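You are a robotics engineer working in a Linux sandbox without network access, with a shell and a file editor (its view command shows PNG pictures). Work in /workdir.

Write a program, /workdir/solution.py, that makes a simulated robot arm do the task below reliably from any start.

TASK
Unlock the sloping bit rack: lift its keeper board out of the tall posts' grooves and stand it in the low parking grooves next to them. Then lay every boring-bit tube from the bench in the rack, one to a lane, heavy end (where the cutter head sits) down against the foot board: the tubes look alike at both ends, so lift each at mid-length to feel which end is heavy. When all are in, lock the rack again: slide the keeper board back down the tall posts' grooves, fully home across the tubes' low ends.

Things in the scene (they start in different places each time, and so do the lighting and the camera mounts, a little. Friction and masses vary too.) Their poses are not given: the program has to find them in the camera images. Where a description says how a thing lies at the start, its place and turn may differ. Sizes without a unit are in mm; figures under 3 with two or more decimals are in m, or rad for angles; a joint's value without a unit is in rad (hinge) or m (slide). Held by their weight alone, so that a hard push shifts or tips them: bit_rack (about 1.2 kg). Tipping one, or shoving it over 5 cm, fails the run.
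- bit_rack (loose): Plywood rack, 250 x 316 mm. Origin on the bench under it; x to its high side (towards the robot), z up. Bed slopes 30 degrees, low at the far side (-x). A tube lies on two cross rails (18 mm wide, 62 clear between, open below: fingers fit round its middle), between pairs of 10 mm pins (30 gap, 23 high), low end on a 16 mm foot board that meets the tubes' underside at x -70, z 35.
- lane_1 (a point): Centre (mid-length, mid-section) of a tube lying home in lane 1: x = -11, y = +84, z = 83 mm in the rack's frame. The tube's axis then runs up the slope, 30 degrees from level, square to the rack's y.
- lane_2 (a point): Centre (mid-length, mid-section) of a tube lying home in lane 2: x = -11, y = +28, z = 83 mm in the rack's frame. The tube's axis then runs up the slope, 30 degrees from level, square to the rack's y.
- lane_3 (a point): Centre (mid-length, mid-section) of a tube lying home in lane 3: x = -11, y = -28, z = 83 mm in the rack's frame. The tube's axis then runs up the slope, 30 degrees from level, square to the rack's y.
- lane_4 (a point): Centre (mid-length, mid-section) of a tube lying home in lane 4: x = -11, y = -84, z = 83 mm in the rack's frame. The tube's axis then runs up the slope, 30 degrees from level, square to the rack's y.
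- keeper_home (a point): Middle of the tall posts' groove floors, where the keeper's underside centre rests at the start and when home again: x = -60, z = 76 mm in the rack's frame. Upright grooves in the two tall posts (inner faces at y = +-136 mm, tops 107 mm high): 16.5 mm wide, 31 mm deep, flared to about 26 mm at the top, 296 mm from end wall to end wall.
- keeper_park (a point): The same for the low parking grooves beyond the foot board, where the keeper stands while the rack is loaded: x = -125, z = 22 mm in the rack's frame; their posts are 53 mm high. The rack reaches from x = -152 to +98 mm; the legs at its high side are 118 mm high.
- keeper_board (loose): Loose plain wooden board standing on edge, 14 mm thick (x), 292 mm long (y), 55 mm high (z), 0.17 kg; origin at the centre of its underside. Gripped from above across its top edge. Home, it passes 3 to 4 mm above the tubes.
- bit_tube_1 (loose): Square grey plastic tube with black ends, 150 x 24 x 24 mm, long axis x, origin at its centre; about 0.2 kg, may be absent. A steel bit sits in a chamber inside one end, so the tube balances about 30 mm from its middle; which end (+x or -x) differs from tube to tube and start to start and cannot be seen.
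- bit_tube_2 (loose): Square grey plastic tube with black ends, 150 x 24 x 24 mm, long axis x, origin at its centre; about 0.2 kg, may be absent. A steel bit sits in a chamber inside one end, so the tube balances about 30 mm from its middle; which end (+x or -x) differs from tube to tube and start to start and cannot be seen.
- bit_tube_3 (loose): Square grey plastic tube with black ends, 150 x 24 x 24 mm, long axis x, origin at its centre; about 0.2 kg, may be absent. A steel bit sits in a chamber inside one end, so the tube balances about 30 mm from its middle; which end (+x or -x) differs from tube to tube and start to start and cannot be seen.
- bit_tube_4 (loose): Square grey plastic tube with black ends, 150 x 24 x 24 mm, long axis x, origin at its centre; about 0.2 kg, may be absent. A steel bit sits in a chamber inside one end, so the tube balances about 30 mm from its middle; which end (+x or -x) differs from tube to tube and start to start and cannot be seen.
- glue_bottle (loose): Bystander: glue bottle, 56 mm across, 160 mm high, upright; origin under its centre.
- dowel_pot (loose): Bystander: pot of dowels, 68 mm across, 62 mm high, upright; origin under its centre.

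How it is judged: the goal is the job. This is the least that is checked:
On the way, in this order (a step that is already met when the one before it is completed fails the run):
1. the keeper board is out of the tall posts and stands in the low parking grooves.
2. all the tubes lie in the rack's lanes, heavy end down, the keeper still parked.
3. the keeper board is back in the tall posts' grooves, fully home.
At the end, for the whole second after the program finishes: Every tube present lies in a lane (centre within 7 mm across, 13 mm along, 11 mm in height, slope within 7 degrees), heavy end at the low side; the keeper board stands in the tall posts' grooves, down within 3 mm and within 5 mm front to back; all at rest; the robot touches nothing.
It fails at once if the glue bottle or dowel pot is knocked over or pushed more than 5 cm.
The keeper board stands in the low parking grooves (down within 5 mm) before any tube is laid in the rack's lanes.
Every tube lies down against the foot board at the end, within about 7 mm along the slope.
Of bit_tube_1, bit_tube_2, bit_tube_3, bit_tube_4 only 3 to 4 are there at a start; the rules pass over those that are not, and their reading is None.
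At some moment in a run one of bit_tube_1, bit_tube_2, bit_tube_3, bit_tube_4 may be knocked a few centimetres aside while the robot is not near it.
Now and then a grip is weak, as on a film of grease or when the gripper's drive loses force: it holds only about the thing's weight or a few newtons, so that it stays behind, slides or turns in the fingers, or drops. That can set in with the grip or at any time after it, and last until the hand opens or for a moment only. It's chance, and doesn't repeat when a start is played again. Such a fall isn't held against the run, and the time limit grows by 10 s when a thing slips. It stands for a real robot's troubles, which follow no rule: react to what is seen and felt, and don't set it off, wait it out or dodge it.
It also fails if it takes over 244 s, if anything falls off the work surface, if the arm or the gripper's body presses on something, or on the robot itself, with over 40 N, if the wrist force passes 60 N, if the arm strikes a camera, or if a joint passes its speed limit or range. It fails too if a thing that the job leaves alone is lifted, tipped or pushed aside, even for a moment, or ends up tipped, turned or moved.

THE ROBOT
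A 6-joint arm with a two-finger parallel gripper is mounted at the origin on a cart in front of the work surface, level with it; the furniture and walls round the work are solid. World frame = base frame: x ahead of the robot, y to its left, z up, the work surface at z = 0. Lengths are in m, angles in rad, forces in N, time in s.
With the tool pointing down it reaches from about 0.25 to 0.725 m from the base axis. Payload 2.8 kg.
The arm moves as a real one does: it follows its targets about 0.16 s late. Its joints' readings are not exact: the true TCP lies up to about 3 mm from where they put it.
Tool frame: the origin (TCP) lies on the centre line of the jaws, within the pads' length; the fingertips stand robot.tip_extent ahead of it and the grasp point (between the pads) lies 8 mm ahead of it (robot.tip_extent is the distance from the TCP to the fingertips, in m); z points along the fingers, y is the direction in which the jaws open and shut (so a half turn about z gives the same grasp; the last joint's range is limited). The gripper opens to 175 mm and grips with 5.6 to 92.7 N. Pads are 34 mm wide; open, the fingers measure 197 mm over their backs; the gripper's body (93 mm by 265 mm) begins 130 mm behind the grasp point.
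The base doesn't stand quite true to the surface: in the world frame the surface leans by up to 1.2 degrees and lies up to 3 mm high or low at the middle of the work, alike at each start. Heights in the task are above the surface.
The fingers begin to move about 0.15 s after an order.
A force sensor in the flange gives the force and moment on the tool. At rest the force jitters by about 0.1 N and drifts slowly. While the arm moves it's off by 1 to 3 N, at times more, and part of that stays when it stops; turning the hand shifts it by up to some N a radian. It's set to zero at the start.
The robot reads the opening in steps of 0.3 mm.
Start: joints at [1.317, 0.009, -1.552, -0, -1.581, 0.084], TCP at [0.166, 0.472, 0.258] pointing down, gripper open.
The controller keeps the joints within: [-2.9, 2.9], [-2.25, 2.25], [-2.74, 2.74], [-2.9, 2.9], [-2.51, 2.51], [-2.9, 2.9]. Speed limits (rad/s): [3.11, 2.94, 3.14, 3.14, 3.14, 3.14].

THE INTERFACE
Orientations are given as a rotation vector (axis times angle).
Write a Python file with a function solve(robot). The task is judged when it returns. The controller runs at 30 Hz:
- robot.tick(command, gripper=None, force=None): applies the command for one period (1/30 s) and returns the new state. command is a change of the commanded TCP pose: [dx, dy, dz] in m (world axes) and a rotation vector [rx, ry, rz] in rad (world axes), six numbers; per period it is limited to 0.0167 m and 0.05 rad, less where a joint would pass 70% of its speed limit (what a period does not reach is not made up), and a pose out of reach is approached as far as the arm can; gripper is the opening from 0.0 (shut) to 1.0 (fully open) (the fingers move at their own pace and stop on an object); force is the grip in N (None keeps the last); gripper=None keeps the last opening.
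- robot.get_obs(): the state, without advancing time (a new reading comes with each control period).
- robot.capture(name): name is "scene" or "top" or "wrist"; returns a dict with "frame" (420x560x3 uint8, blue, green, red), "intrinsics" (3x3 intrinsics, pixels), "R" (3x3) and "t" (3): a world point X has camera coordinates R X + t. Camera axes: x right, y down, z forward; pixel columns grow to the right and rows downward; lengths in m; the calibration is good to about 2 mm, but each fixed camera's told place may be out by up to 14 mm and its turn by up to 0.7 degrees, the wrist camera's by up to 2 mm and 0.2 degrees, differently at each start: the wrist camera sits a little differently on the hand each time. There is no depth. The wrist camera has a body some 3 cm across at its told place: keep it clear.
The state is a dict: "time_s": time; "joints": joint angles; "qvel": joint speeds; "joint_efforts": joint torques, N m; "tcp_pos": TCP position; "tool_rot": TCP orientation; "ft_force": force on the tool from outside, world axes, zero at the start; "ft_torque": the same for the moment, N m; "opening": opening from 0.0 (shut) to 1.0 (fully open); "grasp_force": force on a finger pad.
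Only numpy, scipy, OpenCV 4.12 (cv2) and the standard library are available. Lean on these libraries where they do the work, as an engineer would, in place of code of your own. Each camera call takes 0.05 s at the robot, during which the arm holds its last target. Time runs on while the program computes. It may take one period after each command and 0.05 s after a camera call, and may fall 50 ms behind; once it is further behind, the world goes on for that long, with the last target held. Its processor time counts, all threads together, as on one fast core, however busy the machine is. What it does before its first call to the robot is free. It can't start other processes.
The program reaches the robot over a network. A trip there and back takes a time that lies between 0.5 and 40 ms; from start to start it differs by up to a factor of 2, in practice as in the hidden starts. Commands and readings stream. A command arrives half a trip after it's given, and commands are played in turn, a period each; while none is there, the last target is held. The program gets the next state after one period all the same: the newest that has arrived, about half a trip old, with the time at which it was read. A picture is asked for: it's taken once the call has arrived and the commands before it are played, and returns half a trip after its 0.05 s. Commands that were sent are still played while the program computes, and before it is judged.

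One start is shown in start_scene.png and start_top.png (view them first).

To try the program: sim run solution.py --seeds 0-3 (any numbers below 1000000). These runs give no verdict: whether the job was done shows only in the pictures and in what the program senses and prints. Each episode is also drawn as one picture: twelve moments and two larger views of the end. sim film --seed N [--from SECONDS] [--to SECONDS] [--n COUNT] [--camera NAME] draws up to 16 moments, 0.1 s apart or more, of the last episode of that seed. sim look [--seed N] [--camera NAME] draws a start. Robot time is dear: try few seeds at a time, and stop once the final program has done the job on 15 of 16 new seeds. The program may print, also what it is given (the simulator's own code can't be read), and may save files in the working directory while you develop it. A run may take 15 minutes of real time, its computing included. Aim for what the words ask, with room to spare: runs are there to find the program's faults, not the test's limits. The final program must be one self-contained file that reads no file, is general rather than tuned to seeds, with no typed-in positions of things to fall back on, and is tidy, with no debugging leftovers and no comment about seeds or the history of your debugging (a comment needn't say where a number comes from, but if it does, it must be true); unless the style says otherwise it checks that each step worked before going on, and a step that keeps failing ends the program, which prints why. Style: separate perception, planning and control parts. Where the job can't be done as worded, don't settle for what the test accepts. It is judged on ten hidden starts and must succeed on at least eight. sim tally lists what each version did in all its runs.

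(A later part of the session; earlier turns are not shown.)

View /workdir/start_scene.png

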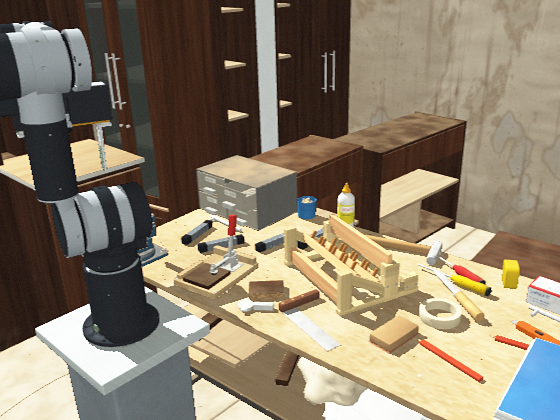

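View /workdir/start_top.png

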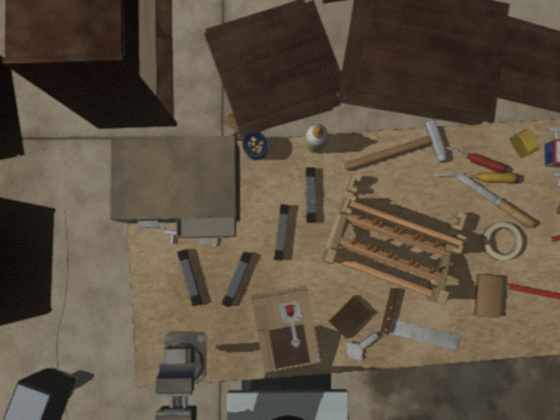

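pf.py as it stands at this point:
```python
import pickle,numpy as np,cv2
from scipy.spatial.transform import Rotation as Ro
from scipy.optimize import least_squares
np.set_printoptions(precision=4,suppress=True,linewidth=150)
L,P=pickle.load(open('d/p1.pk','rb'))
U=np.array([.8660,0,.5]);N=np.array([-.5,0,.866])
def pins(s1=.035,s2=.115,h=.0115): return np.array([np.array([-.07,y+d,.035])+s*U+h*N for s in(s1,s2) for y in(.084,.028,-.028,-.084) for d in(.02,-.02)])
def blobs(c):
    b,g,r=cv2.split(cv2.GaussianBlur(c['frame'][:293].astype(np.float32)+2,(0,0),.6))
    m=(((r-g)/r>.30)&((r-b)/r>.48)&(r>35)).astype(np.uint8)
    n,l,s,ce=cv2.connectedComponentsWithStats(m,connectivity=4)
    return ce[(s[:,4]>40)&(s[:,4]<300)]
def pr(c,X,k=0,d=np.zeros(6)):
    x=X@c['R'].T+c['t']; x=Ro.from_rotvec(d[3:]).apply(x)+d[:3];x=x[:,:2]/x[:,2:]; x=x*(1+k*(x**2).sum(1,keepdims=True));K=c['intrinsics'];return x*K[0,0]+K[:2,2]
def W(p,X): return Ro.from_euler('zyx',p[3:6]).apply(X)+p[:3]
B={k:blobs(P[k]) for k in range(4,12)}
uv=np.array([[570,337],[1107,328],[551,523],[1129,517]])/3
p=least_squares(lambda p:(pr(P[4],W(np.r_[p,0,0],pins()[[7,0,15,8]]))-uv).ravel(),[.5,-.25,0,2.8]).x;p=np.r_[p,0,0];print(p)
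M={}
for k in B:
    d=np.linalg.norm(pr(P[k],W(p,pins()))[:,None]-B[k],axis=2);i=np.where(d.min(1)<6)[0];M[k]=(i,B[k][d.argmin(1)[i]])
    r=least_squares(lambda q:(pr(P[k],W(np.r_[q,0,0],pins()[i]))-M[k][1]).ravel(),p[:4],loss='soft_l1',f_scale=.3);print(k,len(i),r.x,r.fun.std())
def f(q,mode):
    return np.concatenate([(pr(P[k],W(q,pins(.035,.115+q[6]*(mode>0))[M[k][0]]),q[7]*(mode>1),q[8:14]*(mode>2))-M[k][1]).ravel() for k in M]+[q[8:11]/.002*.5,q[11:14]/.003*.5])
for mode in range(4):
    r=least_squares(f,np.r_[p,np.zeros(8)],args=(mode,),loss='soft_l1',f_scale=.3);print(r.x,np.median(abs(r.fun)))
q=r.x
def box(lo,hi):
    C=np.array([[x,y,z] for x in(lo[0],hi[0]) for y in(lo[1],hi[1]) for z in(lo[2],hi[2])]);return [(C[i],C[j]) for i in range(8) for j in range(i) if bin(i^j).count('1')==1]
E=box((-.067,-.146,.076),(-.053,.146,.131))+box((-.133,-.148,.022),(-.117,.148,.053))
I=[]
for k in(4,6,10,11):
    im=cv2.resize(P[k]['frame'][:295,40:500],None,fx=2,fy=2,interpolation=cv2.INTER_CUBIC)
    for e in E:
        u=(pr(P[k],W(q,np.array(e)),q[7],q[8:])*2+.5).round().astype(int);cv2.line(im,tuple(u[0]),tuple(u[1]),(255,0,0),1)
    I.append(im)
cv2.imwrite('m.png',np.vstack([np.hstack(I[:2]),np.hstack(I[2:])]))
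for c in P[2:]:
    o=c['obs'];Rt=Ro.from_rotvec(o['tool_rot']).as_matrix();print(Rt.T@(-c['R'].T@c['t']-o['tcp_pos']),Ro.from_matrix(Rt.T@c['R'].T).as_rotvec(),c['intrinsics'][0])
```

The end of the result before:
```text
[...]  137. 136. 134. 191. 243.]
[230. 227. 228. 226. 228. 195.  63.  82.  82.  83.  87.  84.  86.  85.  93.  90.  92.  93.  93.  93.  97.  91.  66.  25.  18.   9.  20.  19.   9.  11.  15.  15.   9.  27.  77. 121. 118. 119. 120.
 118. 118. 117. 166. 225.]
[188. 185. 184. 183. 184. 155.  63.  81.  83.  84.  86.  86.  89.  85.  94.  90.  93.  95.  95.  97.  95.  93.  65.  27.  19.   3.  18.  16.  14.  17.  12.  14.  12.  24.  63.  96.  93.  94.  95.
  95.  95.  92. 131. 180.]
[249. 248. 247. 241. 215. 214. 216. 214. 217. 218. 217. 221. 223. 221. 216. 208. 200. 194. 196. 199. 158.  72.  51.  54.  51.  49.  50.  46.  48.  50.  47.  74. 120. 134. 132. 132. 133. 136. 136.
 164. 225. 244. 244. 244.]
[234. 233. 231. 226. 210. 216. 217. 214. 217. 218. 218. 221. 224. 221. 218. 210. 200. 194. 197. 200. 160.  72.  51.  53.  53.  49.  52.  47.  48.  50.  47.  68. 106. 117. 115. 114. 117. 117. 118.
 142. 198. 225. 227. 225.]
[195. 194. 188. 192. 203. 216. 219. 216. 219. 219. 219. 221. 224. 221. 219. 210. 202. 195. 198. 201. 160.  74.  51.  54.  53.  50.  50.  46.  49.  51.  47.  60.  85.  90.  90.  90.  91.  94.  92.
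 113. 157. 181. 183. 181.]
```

```bash
cd /workdir; sed -i 's/m=(((r-g)\/r>.30)&((r-b)\/r>.48)&(r>35))/m=(((2*r-g-b)\/r>.72)\&(r>35))/' pf.py; python3 pf.py
```

View /workdir/m.png

```text
[ 0.5234 -0.2567  0.0048  2.805   0.      0.    ]
4 16 [ 0.5239 -0.2563  0.0048  2.8056] 0.196075264502701
5 14 [ 0.5238 -0.2563  0.0045  2.8048] 0.22247211264131386
6 14 [ 0.5247 -0.2566  0.004   2.8057] 0.1603642789360483
7 15 [ 0.5243 -0.2553  0.0039  2.8071] 0.713823162366367
8 16 [ 0.5233 -0.2559  0.0022  2.8029] 0.4345135617616622
9 8 [ 0.5227 -0.2561  0.0026  2.8021] 0.12677989176699483
10 8 [ 0.5229 -0.2561  0.0023  2.8028] 0.12270647260570078
11 15 [ 0.5237 -0.2567  0.0059  2.8073] 0.3400787912976448
[ 0.5248 -0.257   0.0038  2.8063 -0.0102 -0.0087  0.      0.      0.      0.      0.      0.      0.      0.    ] 0.18164980560145239
[ 0.5252 -0.2571  0.0042  2.8062 -0.0186 -0.0119 -0.0006  0.      0.      0.      0.      0.      0.      0.    ] 0.19307273135129321
[ 0.5259 -0.2573  0.0049  2.8058 -0.0276 -0.014  -0.0009 -0.0341  0.      0.      0.      0.      0.      0.    ] 0.17135937263736878
[ 0.5259 -0.2568  0.0041  2.8067 -0.0207 -0.0121 -0.0007 -0.0074  0.0001  0.0021  0.0005  0.0049  0.0012  0.0005] 0.12240092820063353
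[ 0.0689  0.0152 -0.2224] [-0.151  -0.1496  1.5653] [309.2377   0.     282.1565]
[ 0.0689  0.0152 -0.2225] [-0.1509 -0.1496  1.5653] [309.2377   0.     282.1565]
[ 0.0689  0.0152 -0.2225] [-0.1509 -0.1497  1.5653] [309.2377   0.     282.1565]
[ 0.0689  0.0152 -0.2225] [-0.151  -0.1496  1.5653] [309.2377   0.     282.1565]
[ 0.0689  0.0152 -0.2224] [-0.1509 -0.1497  1.5652] [309.2377   0.     282.1565]
[ 0.0689  0.0152 -0.2225] [-0.1509 -0.1497  1.5654] [309.2377   0.     282.1565]
[ 0.0689  0.0152 -0.2225] [-0.1509 -0.1496  1.5653] [309.2377   0.     282.1565]
[ 0.0688  0.0151 -0.2226] [-0.1511 -0.1495  1.5652] [309.2377   0.     282.1565]
[ 0.0688  0.0153 -0.2225] [-0.1509 -0.1497  1.5654] [309.2377   0.     282.1565]
[ 0.0688  0.0152 -0.2224] [-0.1509 -0.1497  1.5653] [309.2377   0.     282.1565]
```

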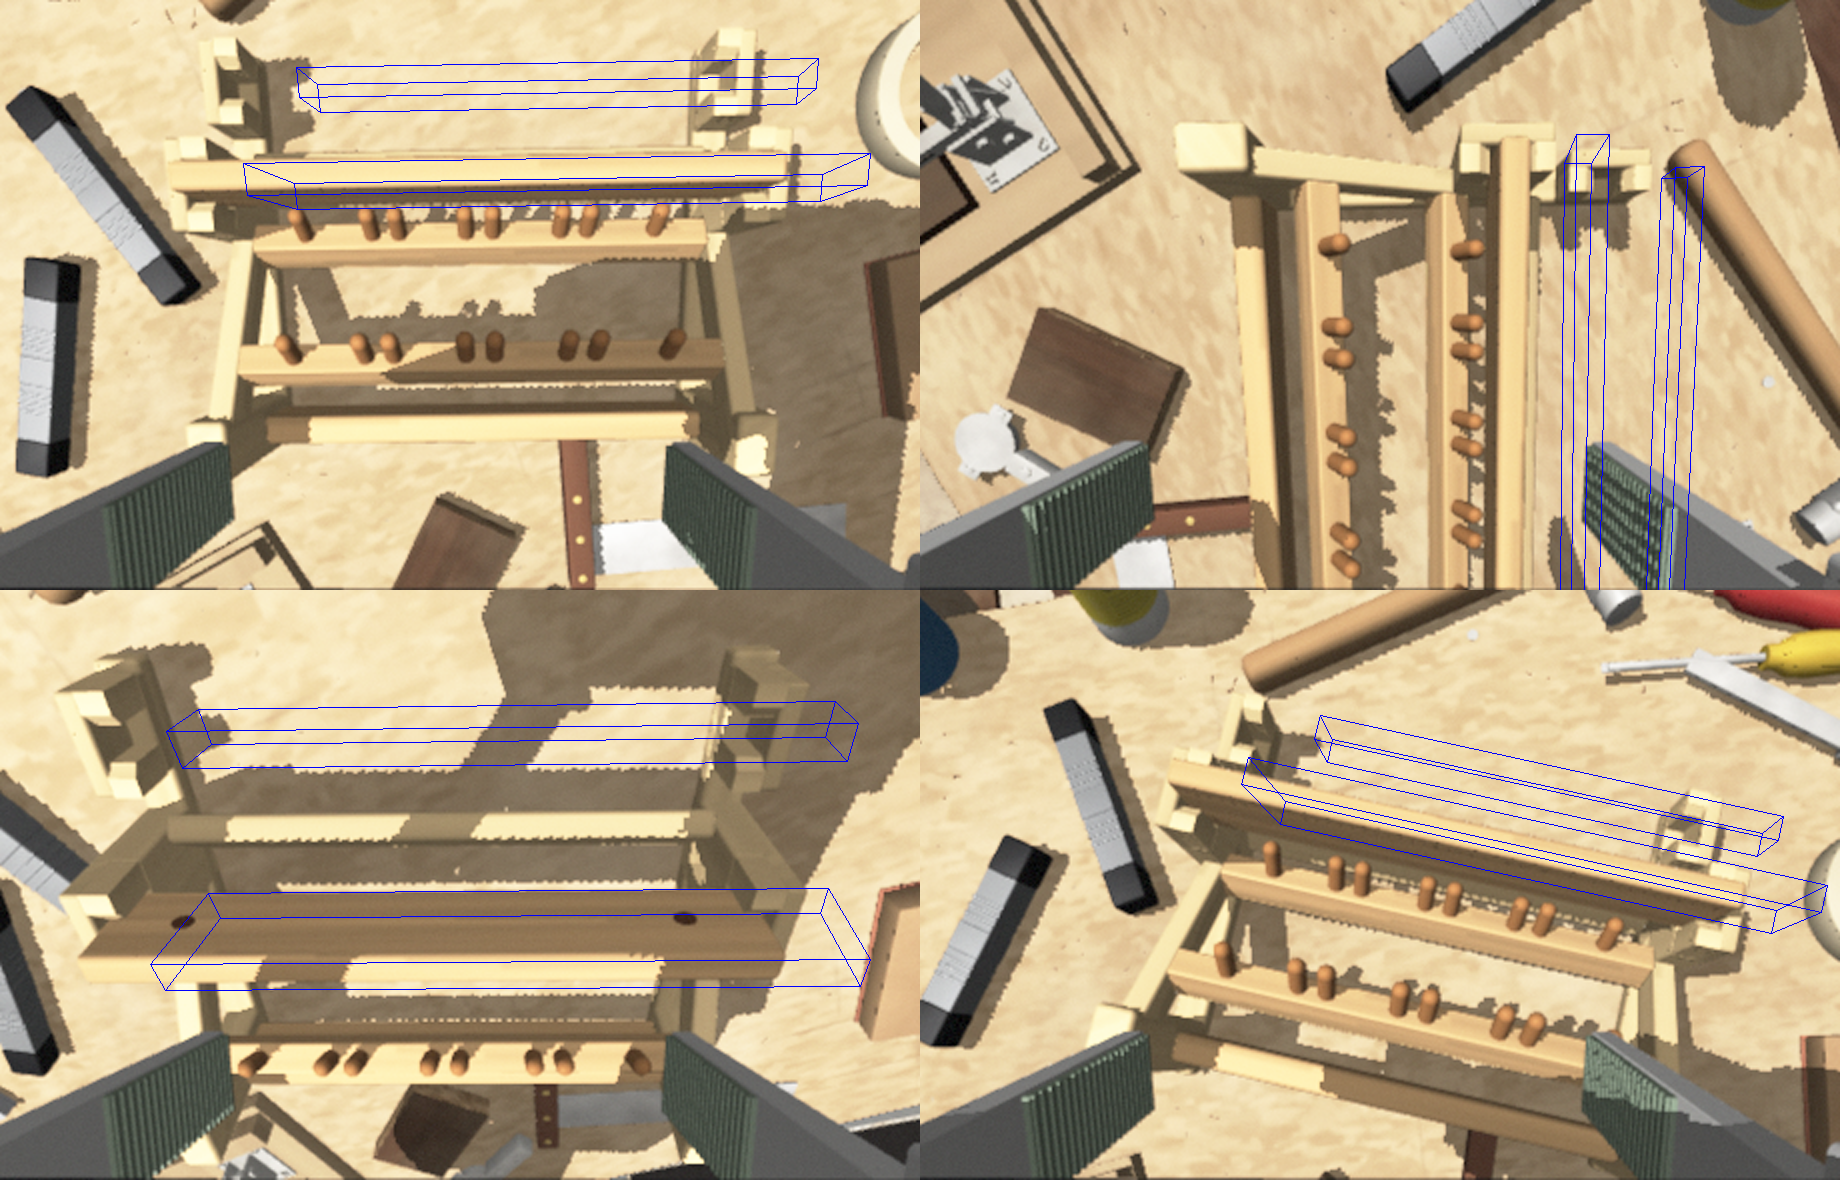

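```bash
cd /workdir; python3 -c "
import pickle,numpy as np,cv2
L,P=pickle.load(open('d/p1.pk','rb'))
z=lambda i:cv2.resize(i,None,fx=5,fy=5,interpolation=cv2.INTER_CUBIC)
cv2.imwrite('a.png',z(P[1]['frame'][140:320,130:430]))
cv2.imwrite('b.png',z(cv2.convertScaleAbs(P[0]['frame'][100:400,100:400],alpha=1.6)))
"
```

View /workdir/a.png

View /workdir/b.png

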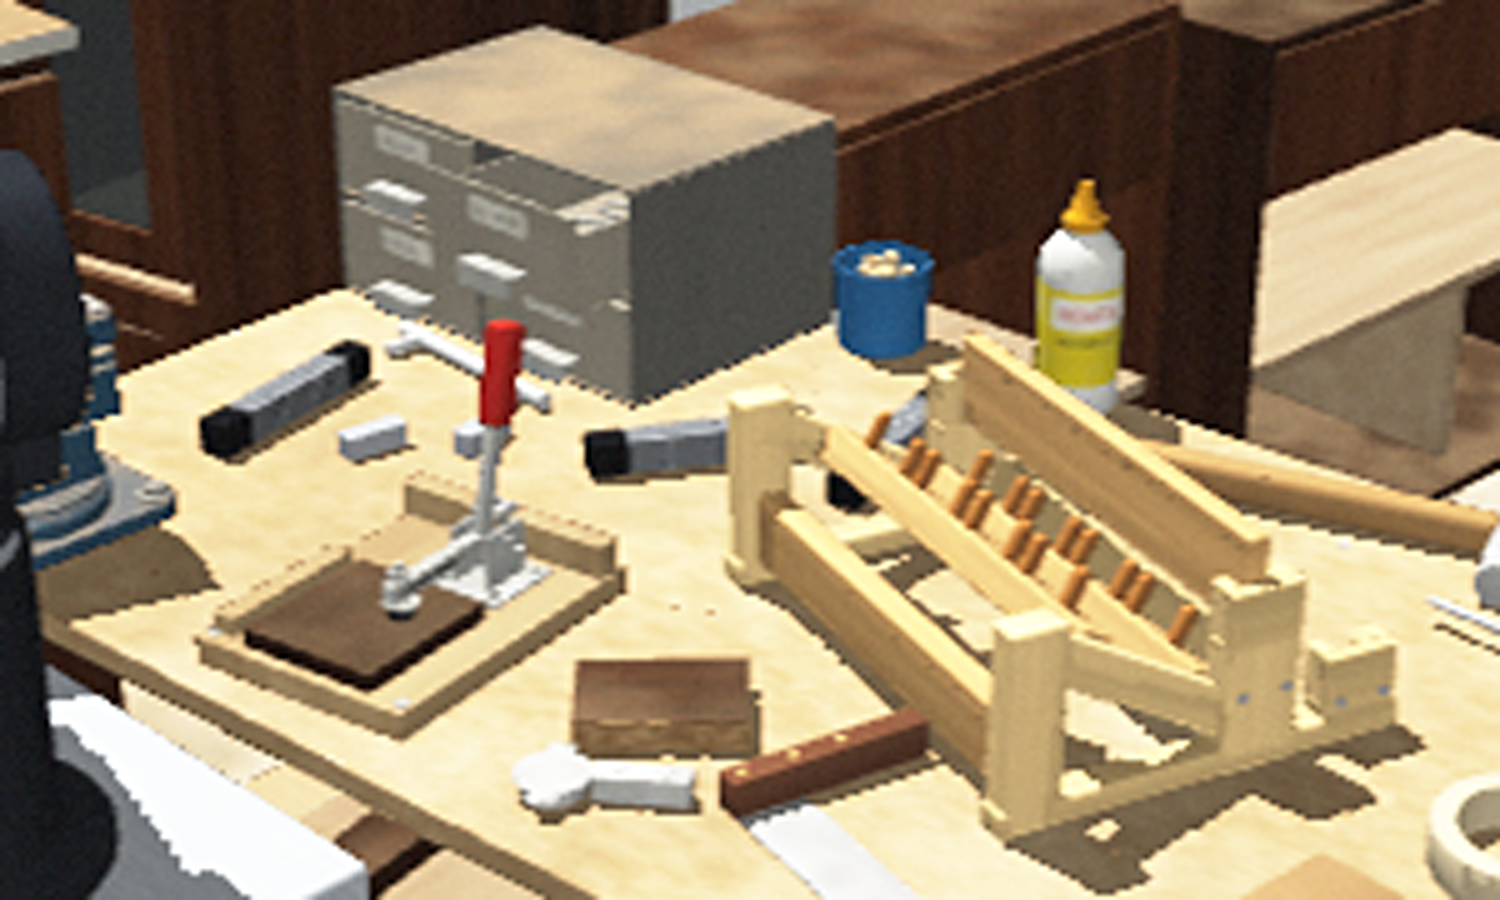

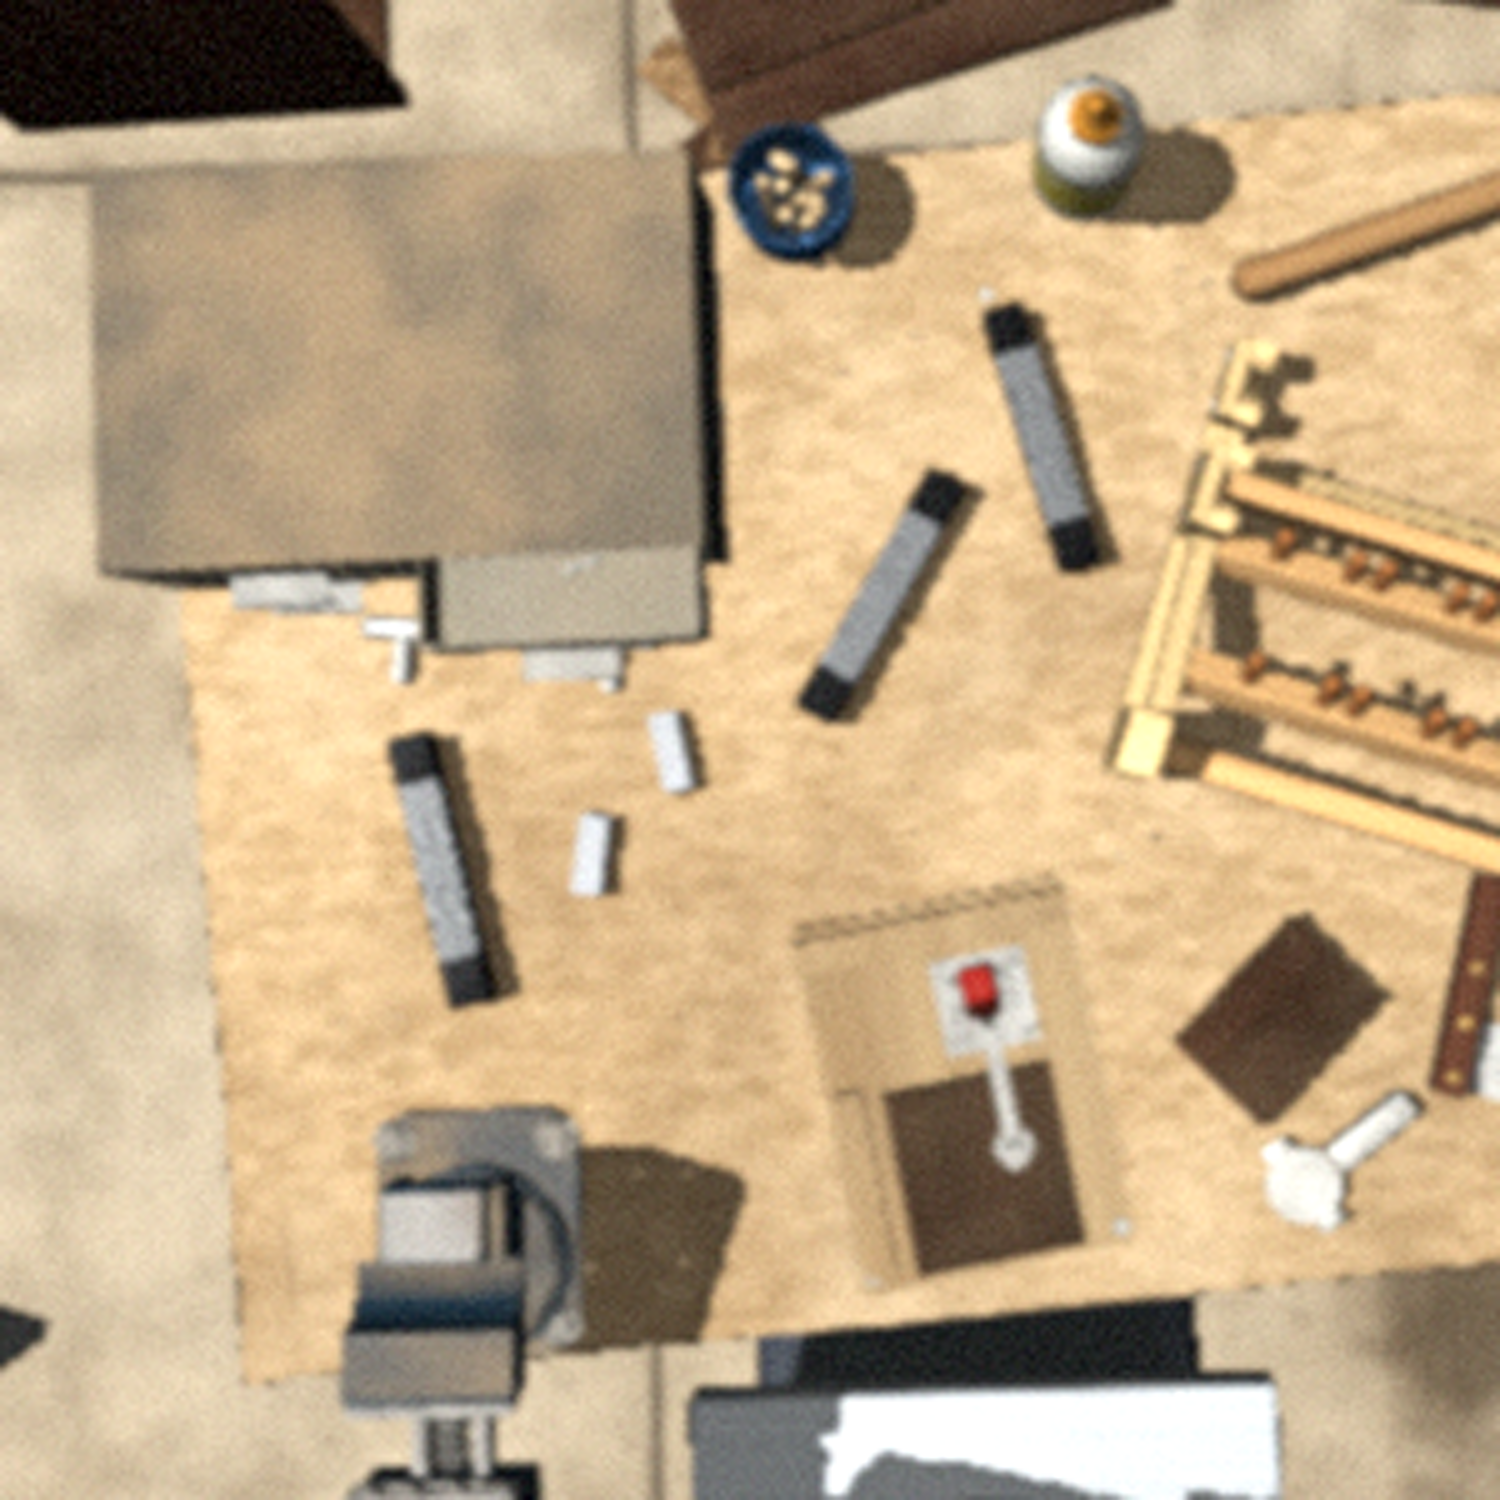

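```bash
cd /workdir; cat > tri.py <<'E'
import pickle,numpy as np,cv2
np.set_printoptions(precision=3,suppress=True)
L,P=pickle.load(open('d/p1.pk','rb'))
M=lambda c:c['intrinsics']@np.c_[c['R'],c['t']]
for n,s,t in [('cab near',(632,190),(700,545)),('cab left',(335,90),(100,570)),('cab far',(835,120),(688,150)),('drawer',(565,213),(698,635)),('clamp',(505,323),(977,985)),('bottle',(1087,180),(1100,108)),('leg',(760,395),(1145,742))]:
    X=cv2.triangulatePoints(M(P[1]),M(P[0]),np.array(s)/5+[130,140],np.array(t)/5+[100,100]);print(n,(X[:3]/X[3]).ravel())
c=P[0]
for u in [(165,281),(220,263),(259,222),(277,192),(190,273),(171,280),(155,287),(206,290),(292,253),(269,206),(281,180),(238,256),(263,240),(310,195),(237,278),(187,345)]:
    d=c['R'].T@np.linalg.inv(c['intrinsics'])@np.r_[u,1];o=-c['R'].T@c['t'];print(u,o+d*(.02-o[2])/d[2])
E
python3 tri.py
```

```text
cab near [0.605 0.137 0.162]
cab left [0.6   0.436 0.158]
cab far [0.802 0.14  0.16 ]
drawer [0.557 0.142 0.157]
clamp [0.385 0.007 0.175]
bottle [ 0.817 -0.067  0.167]
leg [ 0.5   -0.082  0.122]
(165, 281) [0.431 0.354 0.02 ]
(220, 263) [0.476 0.203 0.02 ]
(259, 222) [0.584 0.094 0.02 ]
(277, 192) [0.666 0.042 0.02 ]
(190, 273) [0.451 0.285 0.02 ]
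(171, 280) [0.434 0.337 0.02 ]
(155, 287) [0.416 0.381 0.02 ]
(206, 290) [0.404 0.242 0.02 ]
(292, 253) [0.497 0.006 0.02 ]
(269, 206) [0.628 0.065 0.02 ]
(281, 180) [0.699 0.03  0.02 ]
(238, 256) [0.493 0.153 0.02 ]
(263, 240) [0.535 0.084 0.02 ]
(310, 195) [ 0.655 -0.049  0.02 ]
(237, 278) [0.434 0.158 0.02 ]
(187, 345) [0.258 0.296 0.02 ]
```

```bash
cd /workdir; cat base.py > p2.py; cat >> p2.py <<'E'
def solve(robot):
    a=A(robot); a.cap('top'); a.cap('scene')
    for p,y,t in [((.40,.28,.24),.3,0),((.50,.18,.24),0,0),((.54,.06,.24),0,0),((.62,.06,.22),0,0),((.52,-.08,.24),0,0)]:
        a.move(p,down(y,t)); a.cap('wrist')
    a.move((.45,-.1,.22),down(.8));a.cap('scene');a.cap('top')
    a.wait(45,gripper=.2);a.cap('scene');a.cap('wrist')
    a.move((.45,-.1,.22),down(-.77));a.cap('scene')
    print([round(o['opening'],3) for o in a.log if o['opening']<.99][:45])
    a.save('d/p2.pk')
E
sim run p2.py --seeds 1; python3 -c "
import pickle,cv2,numpy as np
L,P=pickle.load(open('d/p2.pk','rb'))
I=[p['frame'] for p in P]
for k in (7,9,11): I[k]=cv2.resize(I[k][20:230,150:430],(560,420),interpolation=cv2.INTER_CUBIC)
cv2.imwrite('m.png',np.vstack([np.hstack(I[i:i+3]) for i in (0,3,6,9)]))"
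```

View /workdir/m.png

```text
seed 1: ran (14.0 s)
  peaks (forces smoothed over 0.04 s; joint_speed as a share of its limit): {'wrist_N': 2.48, 'joint_speed': 0.39}
  printed:
    t 2.1 err [-0.0005  0.0007  0.0007] 0.0017 [ 0.6981 -0.0261 -1.6205  0.0001 -1.546   0.397 ] [-4.6212 -0.2768  0.337 ] [-0.0114  0.0131 -0.0079]
    t 3.4 err [ 0.0009 -0.0001 -0.0001] 0.0017 [ 0.4241  0.0995 -1.4934 -0.001  -1.5474  0.4245] [-5.8383  0.5333  0.087 ] [-0.0035  0.0272 -0.0178]
    t 4.5 err [-0.0003 -0.0003  0.0002] 0.0016 [ 0.188   0.1329 -1.4566 -0.001  -1.5532  0.1881] [-5.7466  0.7459  0.2352] [-0.0072  0.0223 -0.0177]
    t 5.4 err [-0.0007  0.0002 -0.0008] 0.0024 [ 0.1635  0.3682 -1.2224  0.0009 -1.5533  0.1633] [-5.6007 -0.0575  0.4424] [-0.0079  0.005  -0.025 ]
    t 6.8 err [0.0014 0.0005 0.0004] 0.0026 [-0.073   0.0849 -1.5077  0.0014 -1.5469 -0.0732] [-5.2413  0.5883 -0.0271] [-0.0103  0.0176 -0.006 ]
    t 8.4 err [-0.0009 -0.0004  0.0003] 0.0013 [-0.1288 -0.1019 -1.7342 -0.0003 -1.5101 -0.9279] [-1.6081 -0.4449  0.5258] [-0.0145 -0.0128  0.0111]
    t 12.6 err [-0.0002 -0.001  -0.0002] 0.0018 [-0.1291 -0.0998 -1.7333 -0.0014 -1.5088  0.642 ] [-7.4462  3.578   0.7908] [-0.0082  0.0115 -0.0792]
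    [0.983, 0.95, 0.911, 0.867, 0.82, 0.773, 0.724, 0.677, 0.629, 0.58, 0.533, 0.485, 0.436, 0.388, 0.339, 0.291, 0.247, 0.223, 0.212, 0.206, 0.203, 0.201, 0.201, 0.2, 0.2, 0.2, 0.2, 0.2, 0.2, 0.2, 0.2, 0.2, 0.2, 0.2, 0.2, 0.2, 0.2, 0.2, 0.2, 0.2, 0.2, 0.2, 0.2, 0.2, 0.2]
seed 1 drawn, picture: /workdir/pics/film_4_1.png
1 run
```

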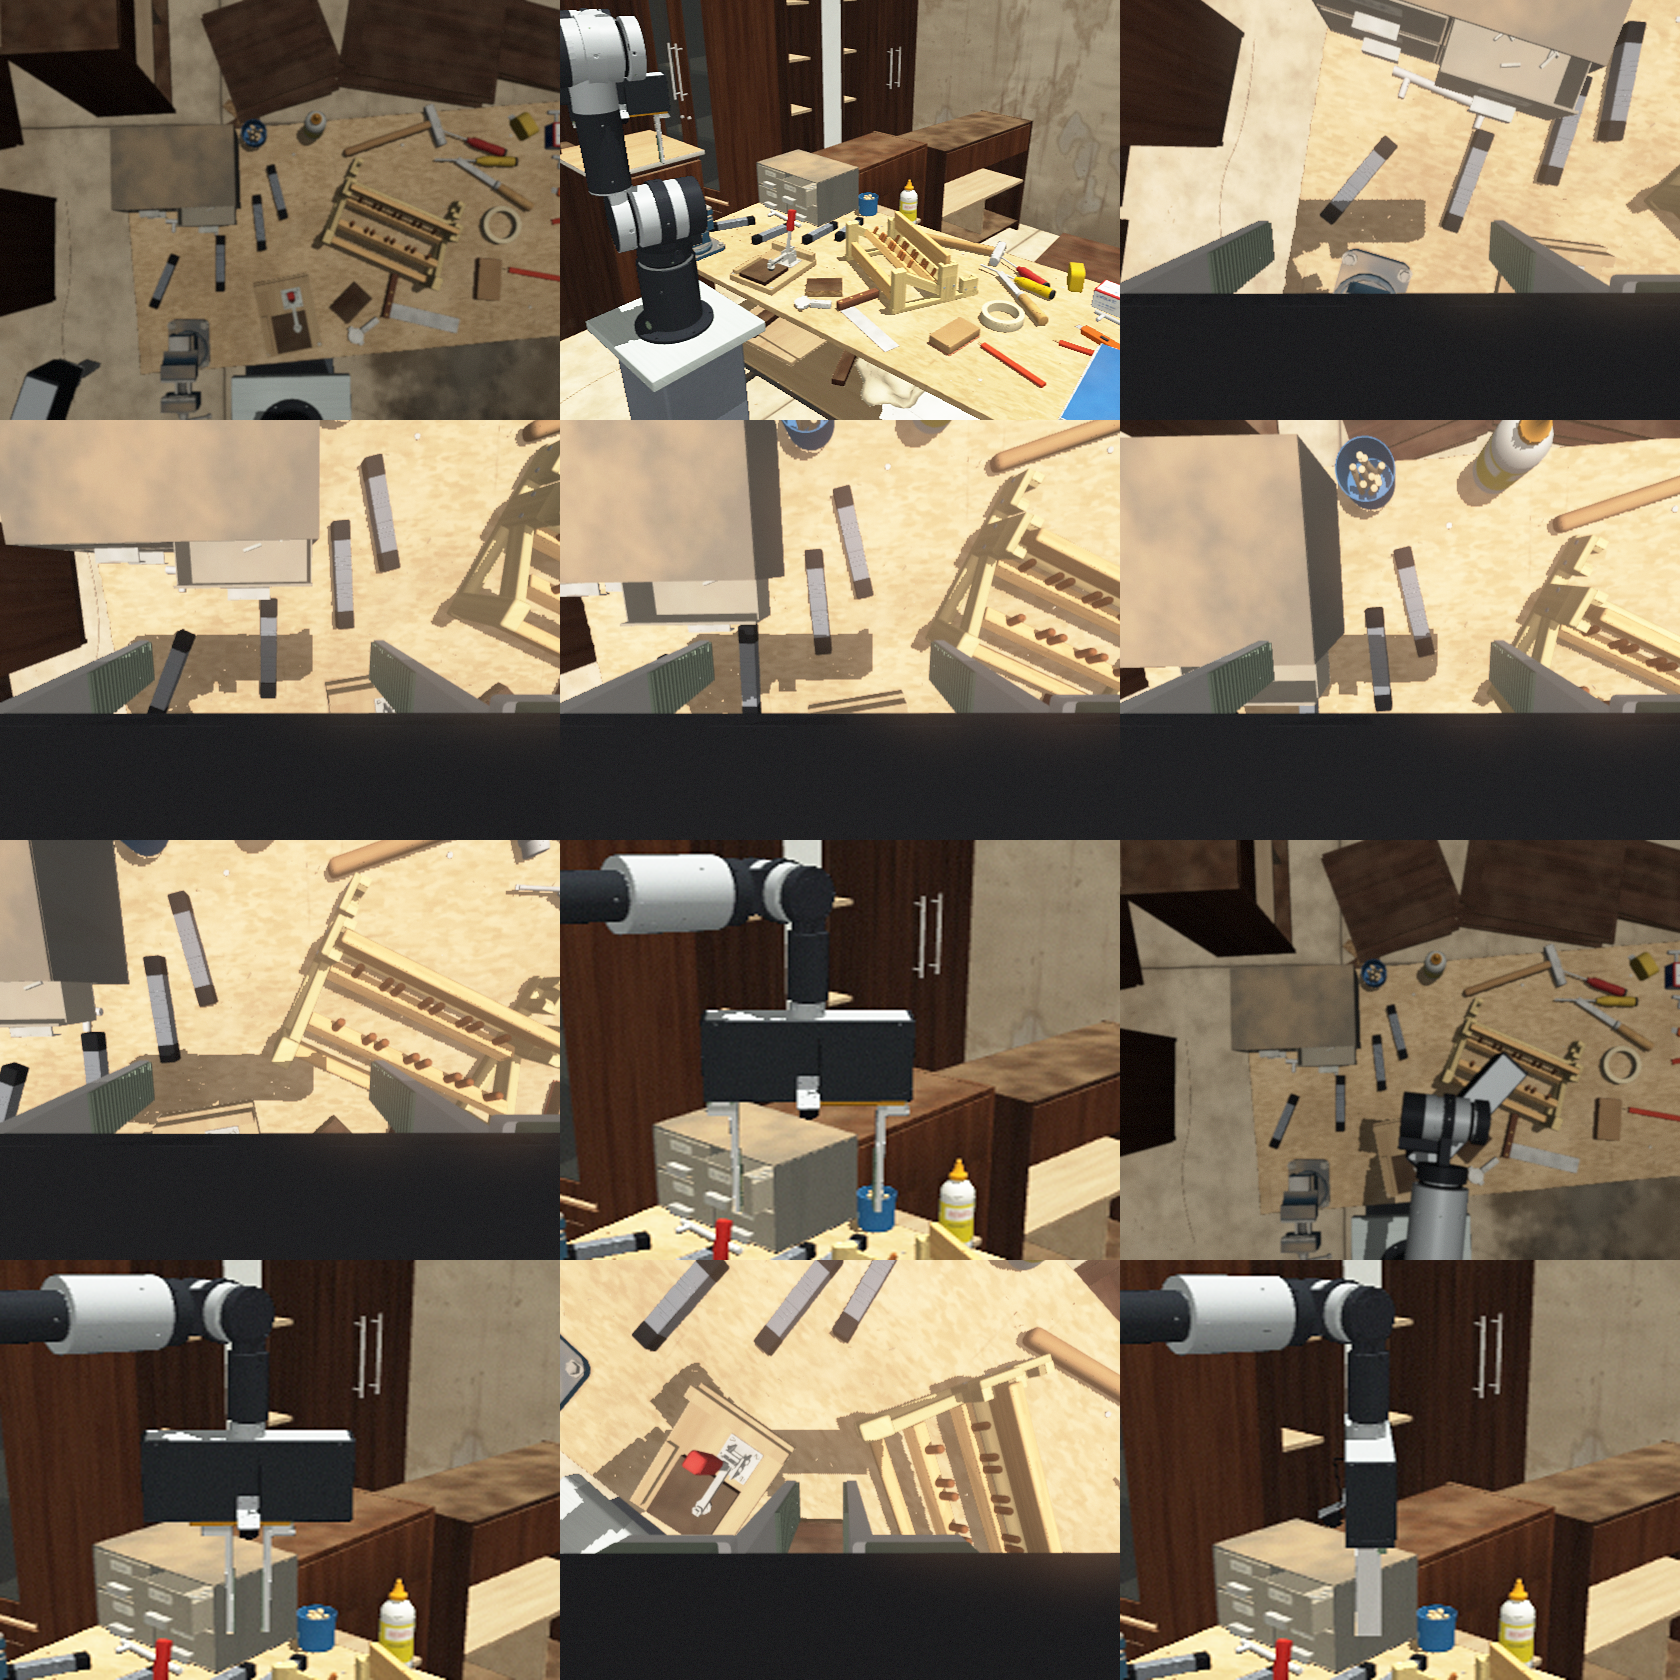

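```bash
cd /workdir; cat > tri.py <<'E'
import pickle,numpy as np,cv2
np.set_printoptions(precision=4,suppress=True,linewidth=200)
L,P=pickle.load(open('d/p2.pk','rb'))
M=lambda c:c['intrinsics']@np.c_[c['R'],c['t']]
def tri(*a):
    A=np.vstack([[u*M(P[k])[2]-M(P[k])[0],v*M(P[k])[2]-M(P[k])[1]] for k,u,v in a]);X=np.linalg.svd(A)[2][-1];return X[:3]/X[3]
print('cab',tri((3,319,118),(4,192,161),(5,195,244),(6,62,139)))
print('drawer',tri((3,313,165),(4,195,203),(6,66,184)))
print('tube end',tri((3,340,101),(4,254,130),(6,154,117)))
I=[]
for k in(9,11):
    c=P[k];o=c['obs'];from scipy.spatial.transform import Rotation as Ro
    im=cv2.resize(c['frame'][95:225,195:345],None,fx=6,fy=6,interpolation=cv2.INTER_CUBIC)
    for z,w,h,col in((.019,.017,.028,(0,255,0)),(-.122,.03,.1325,(0,0,255)),(-.137,.03,.1325,(255,255,0))):
        X=Ro.from_rotvec(o['tool_rot']).apply([[w,h,z],[w,-h,z],[-w,-h,z],[-w,h,z]])+o['tcp_pos'];u=np.c_[X,np.ones(4)]@M(c).T;u=(u[:,:2]/u[:,2:]-[195,95])*6+2.5
        cv2.polylines(im,[u.astype(np.int32)],True,col)
    I.append(im)
cv2.imwrite('a.png',np.hstack(I))
I=[]
for k in (3,5,6,10):
    b,g,r=cv2.split(cv2.GaussianBlur(P[k]['frame'][:295].astype(np.float32),(0,0),.7))
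    I.append(np.hstack([(r-b)*3+50,(g-b)*4+50,(2*r-g-b)/(r+2)*280]))
cv2.imwrite('m.png',np.vstack(I).clip(0,255).astype(np.uint8))
f=P[5]['frame'];print(f[140,270:300:2].T,f[175,275:310:2].T, P[6]['frame'][203,362:395].T,sep='\n')
E
python3 tri.py
```

View /workdir/a.png

View /workdir/m.png

```text
cab [0.6021 0.13   0.1458]
drawer [0.5576 0.1337 0.1384]
tube end [0.6404 0.0839 0.0139]
[[194 173 108  73  78  81  83  81  81  78  86  81 145 181 180]
 [235 219 137  88  93  94  96  93  94  92  97  94 183 228 227]
 [251 242 164 114 117 119 120 117 119 117 122 119 219 249 248]]
[[201 201 202 114 113 183 184 183 184 183 183 182 181 161 173 174 177 190]
 [239 239 240 144 137 186 186 185 186 186 185 182 184 184 222 224 226 233]
 [252 252 252 173 164 194 196 195 194 195 195 195 193 209 246 247 248 250]]
[[ 80  66  69  69  66  65  79 103 132 152 173 150  94  85  67  61  63  63  62  70  81  82  87  88  89  90 102 137 167 163 164 162 161]
 [116  96  99  98  96  97 114 151 191 220 237 217 131 120  95  88  88  89  91 101 118 122 132 134 136 136 147 185 219 217 215 216 213]
 [164 140 141 139 139 136 158 201 236 249 254 247 169 155 130 122 125 127 129 148 175 189 199 203 205 205 211 229 244 243 242 242 242]]
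```

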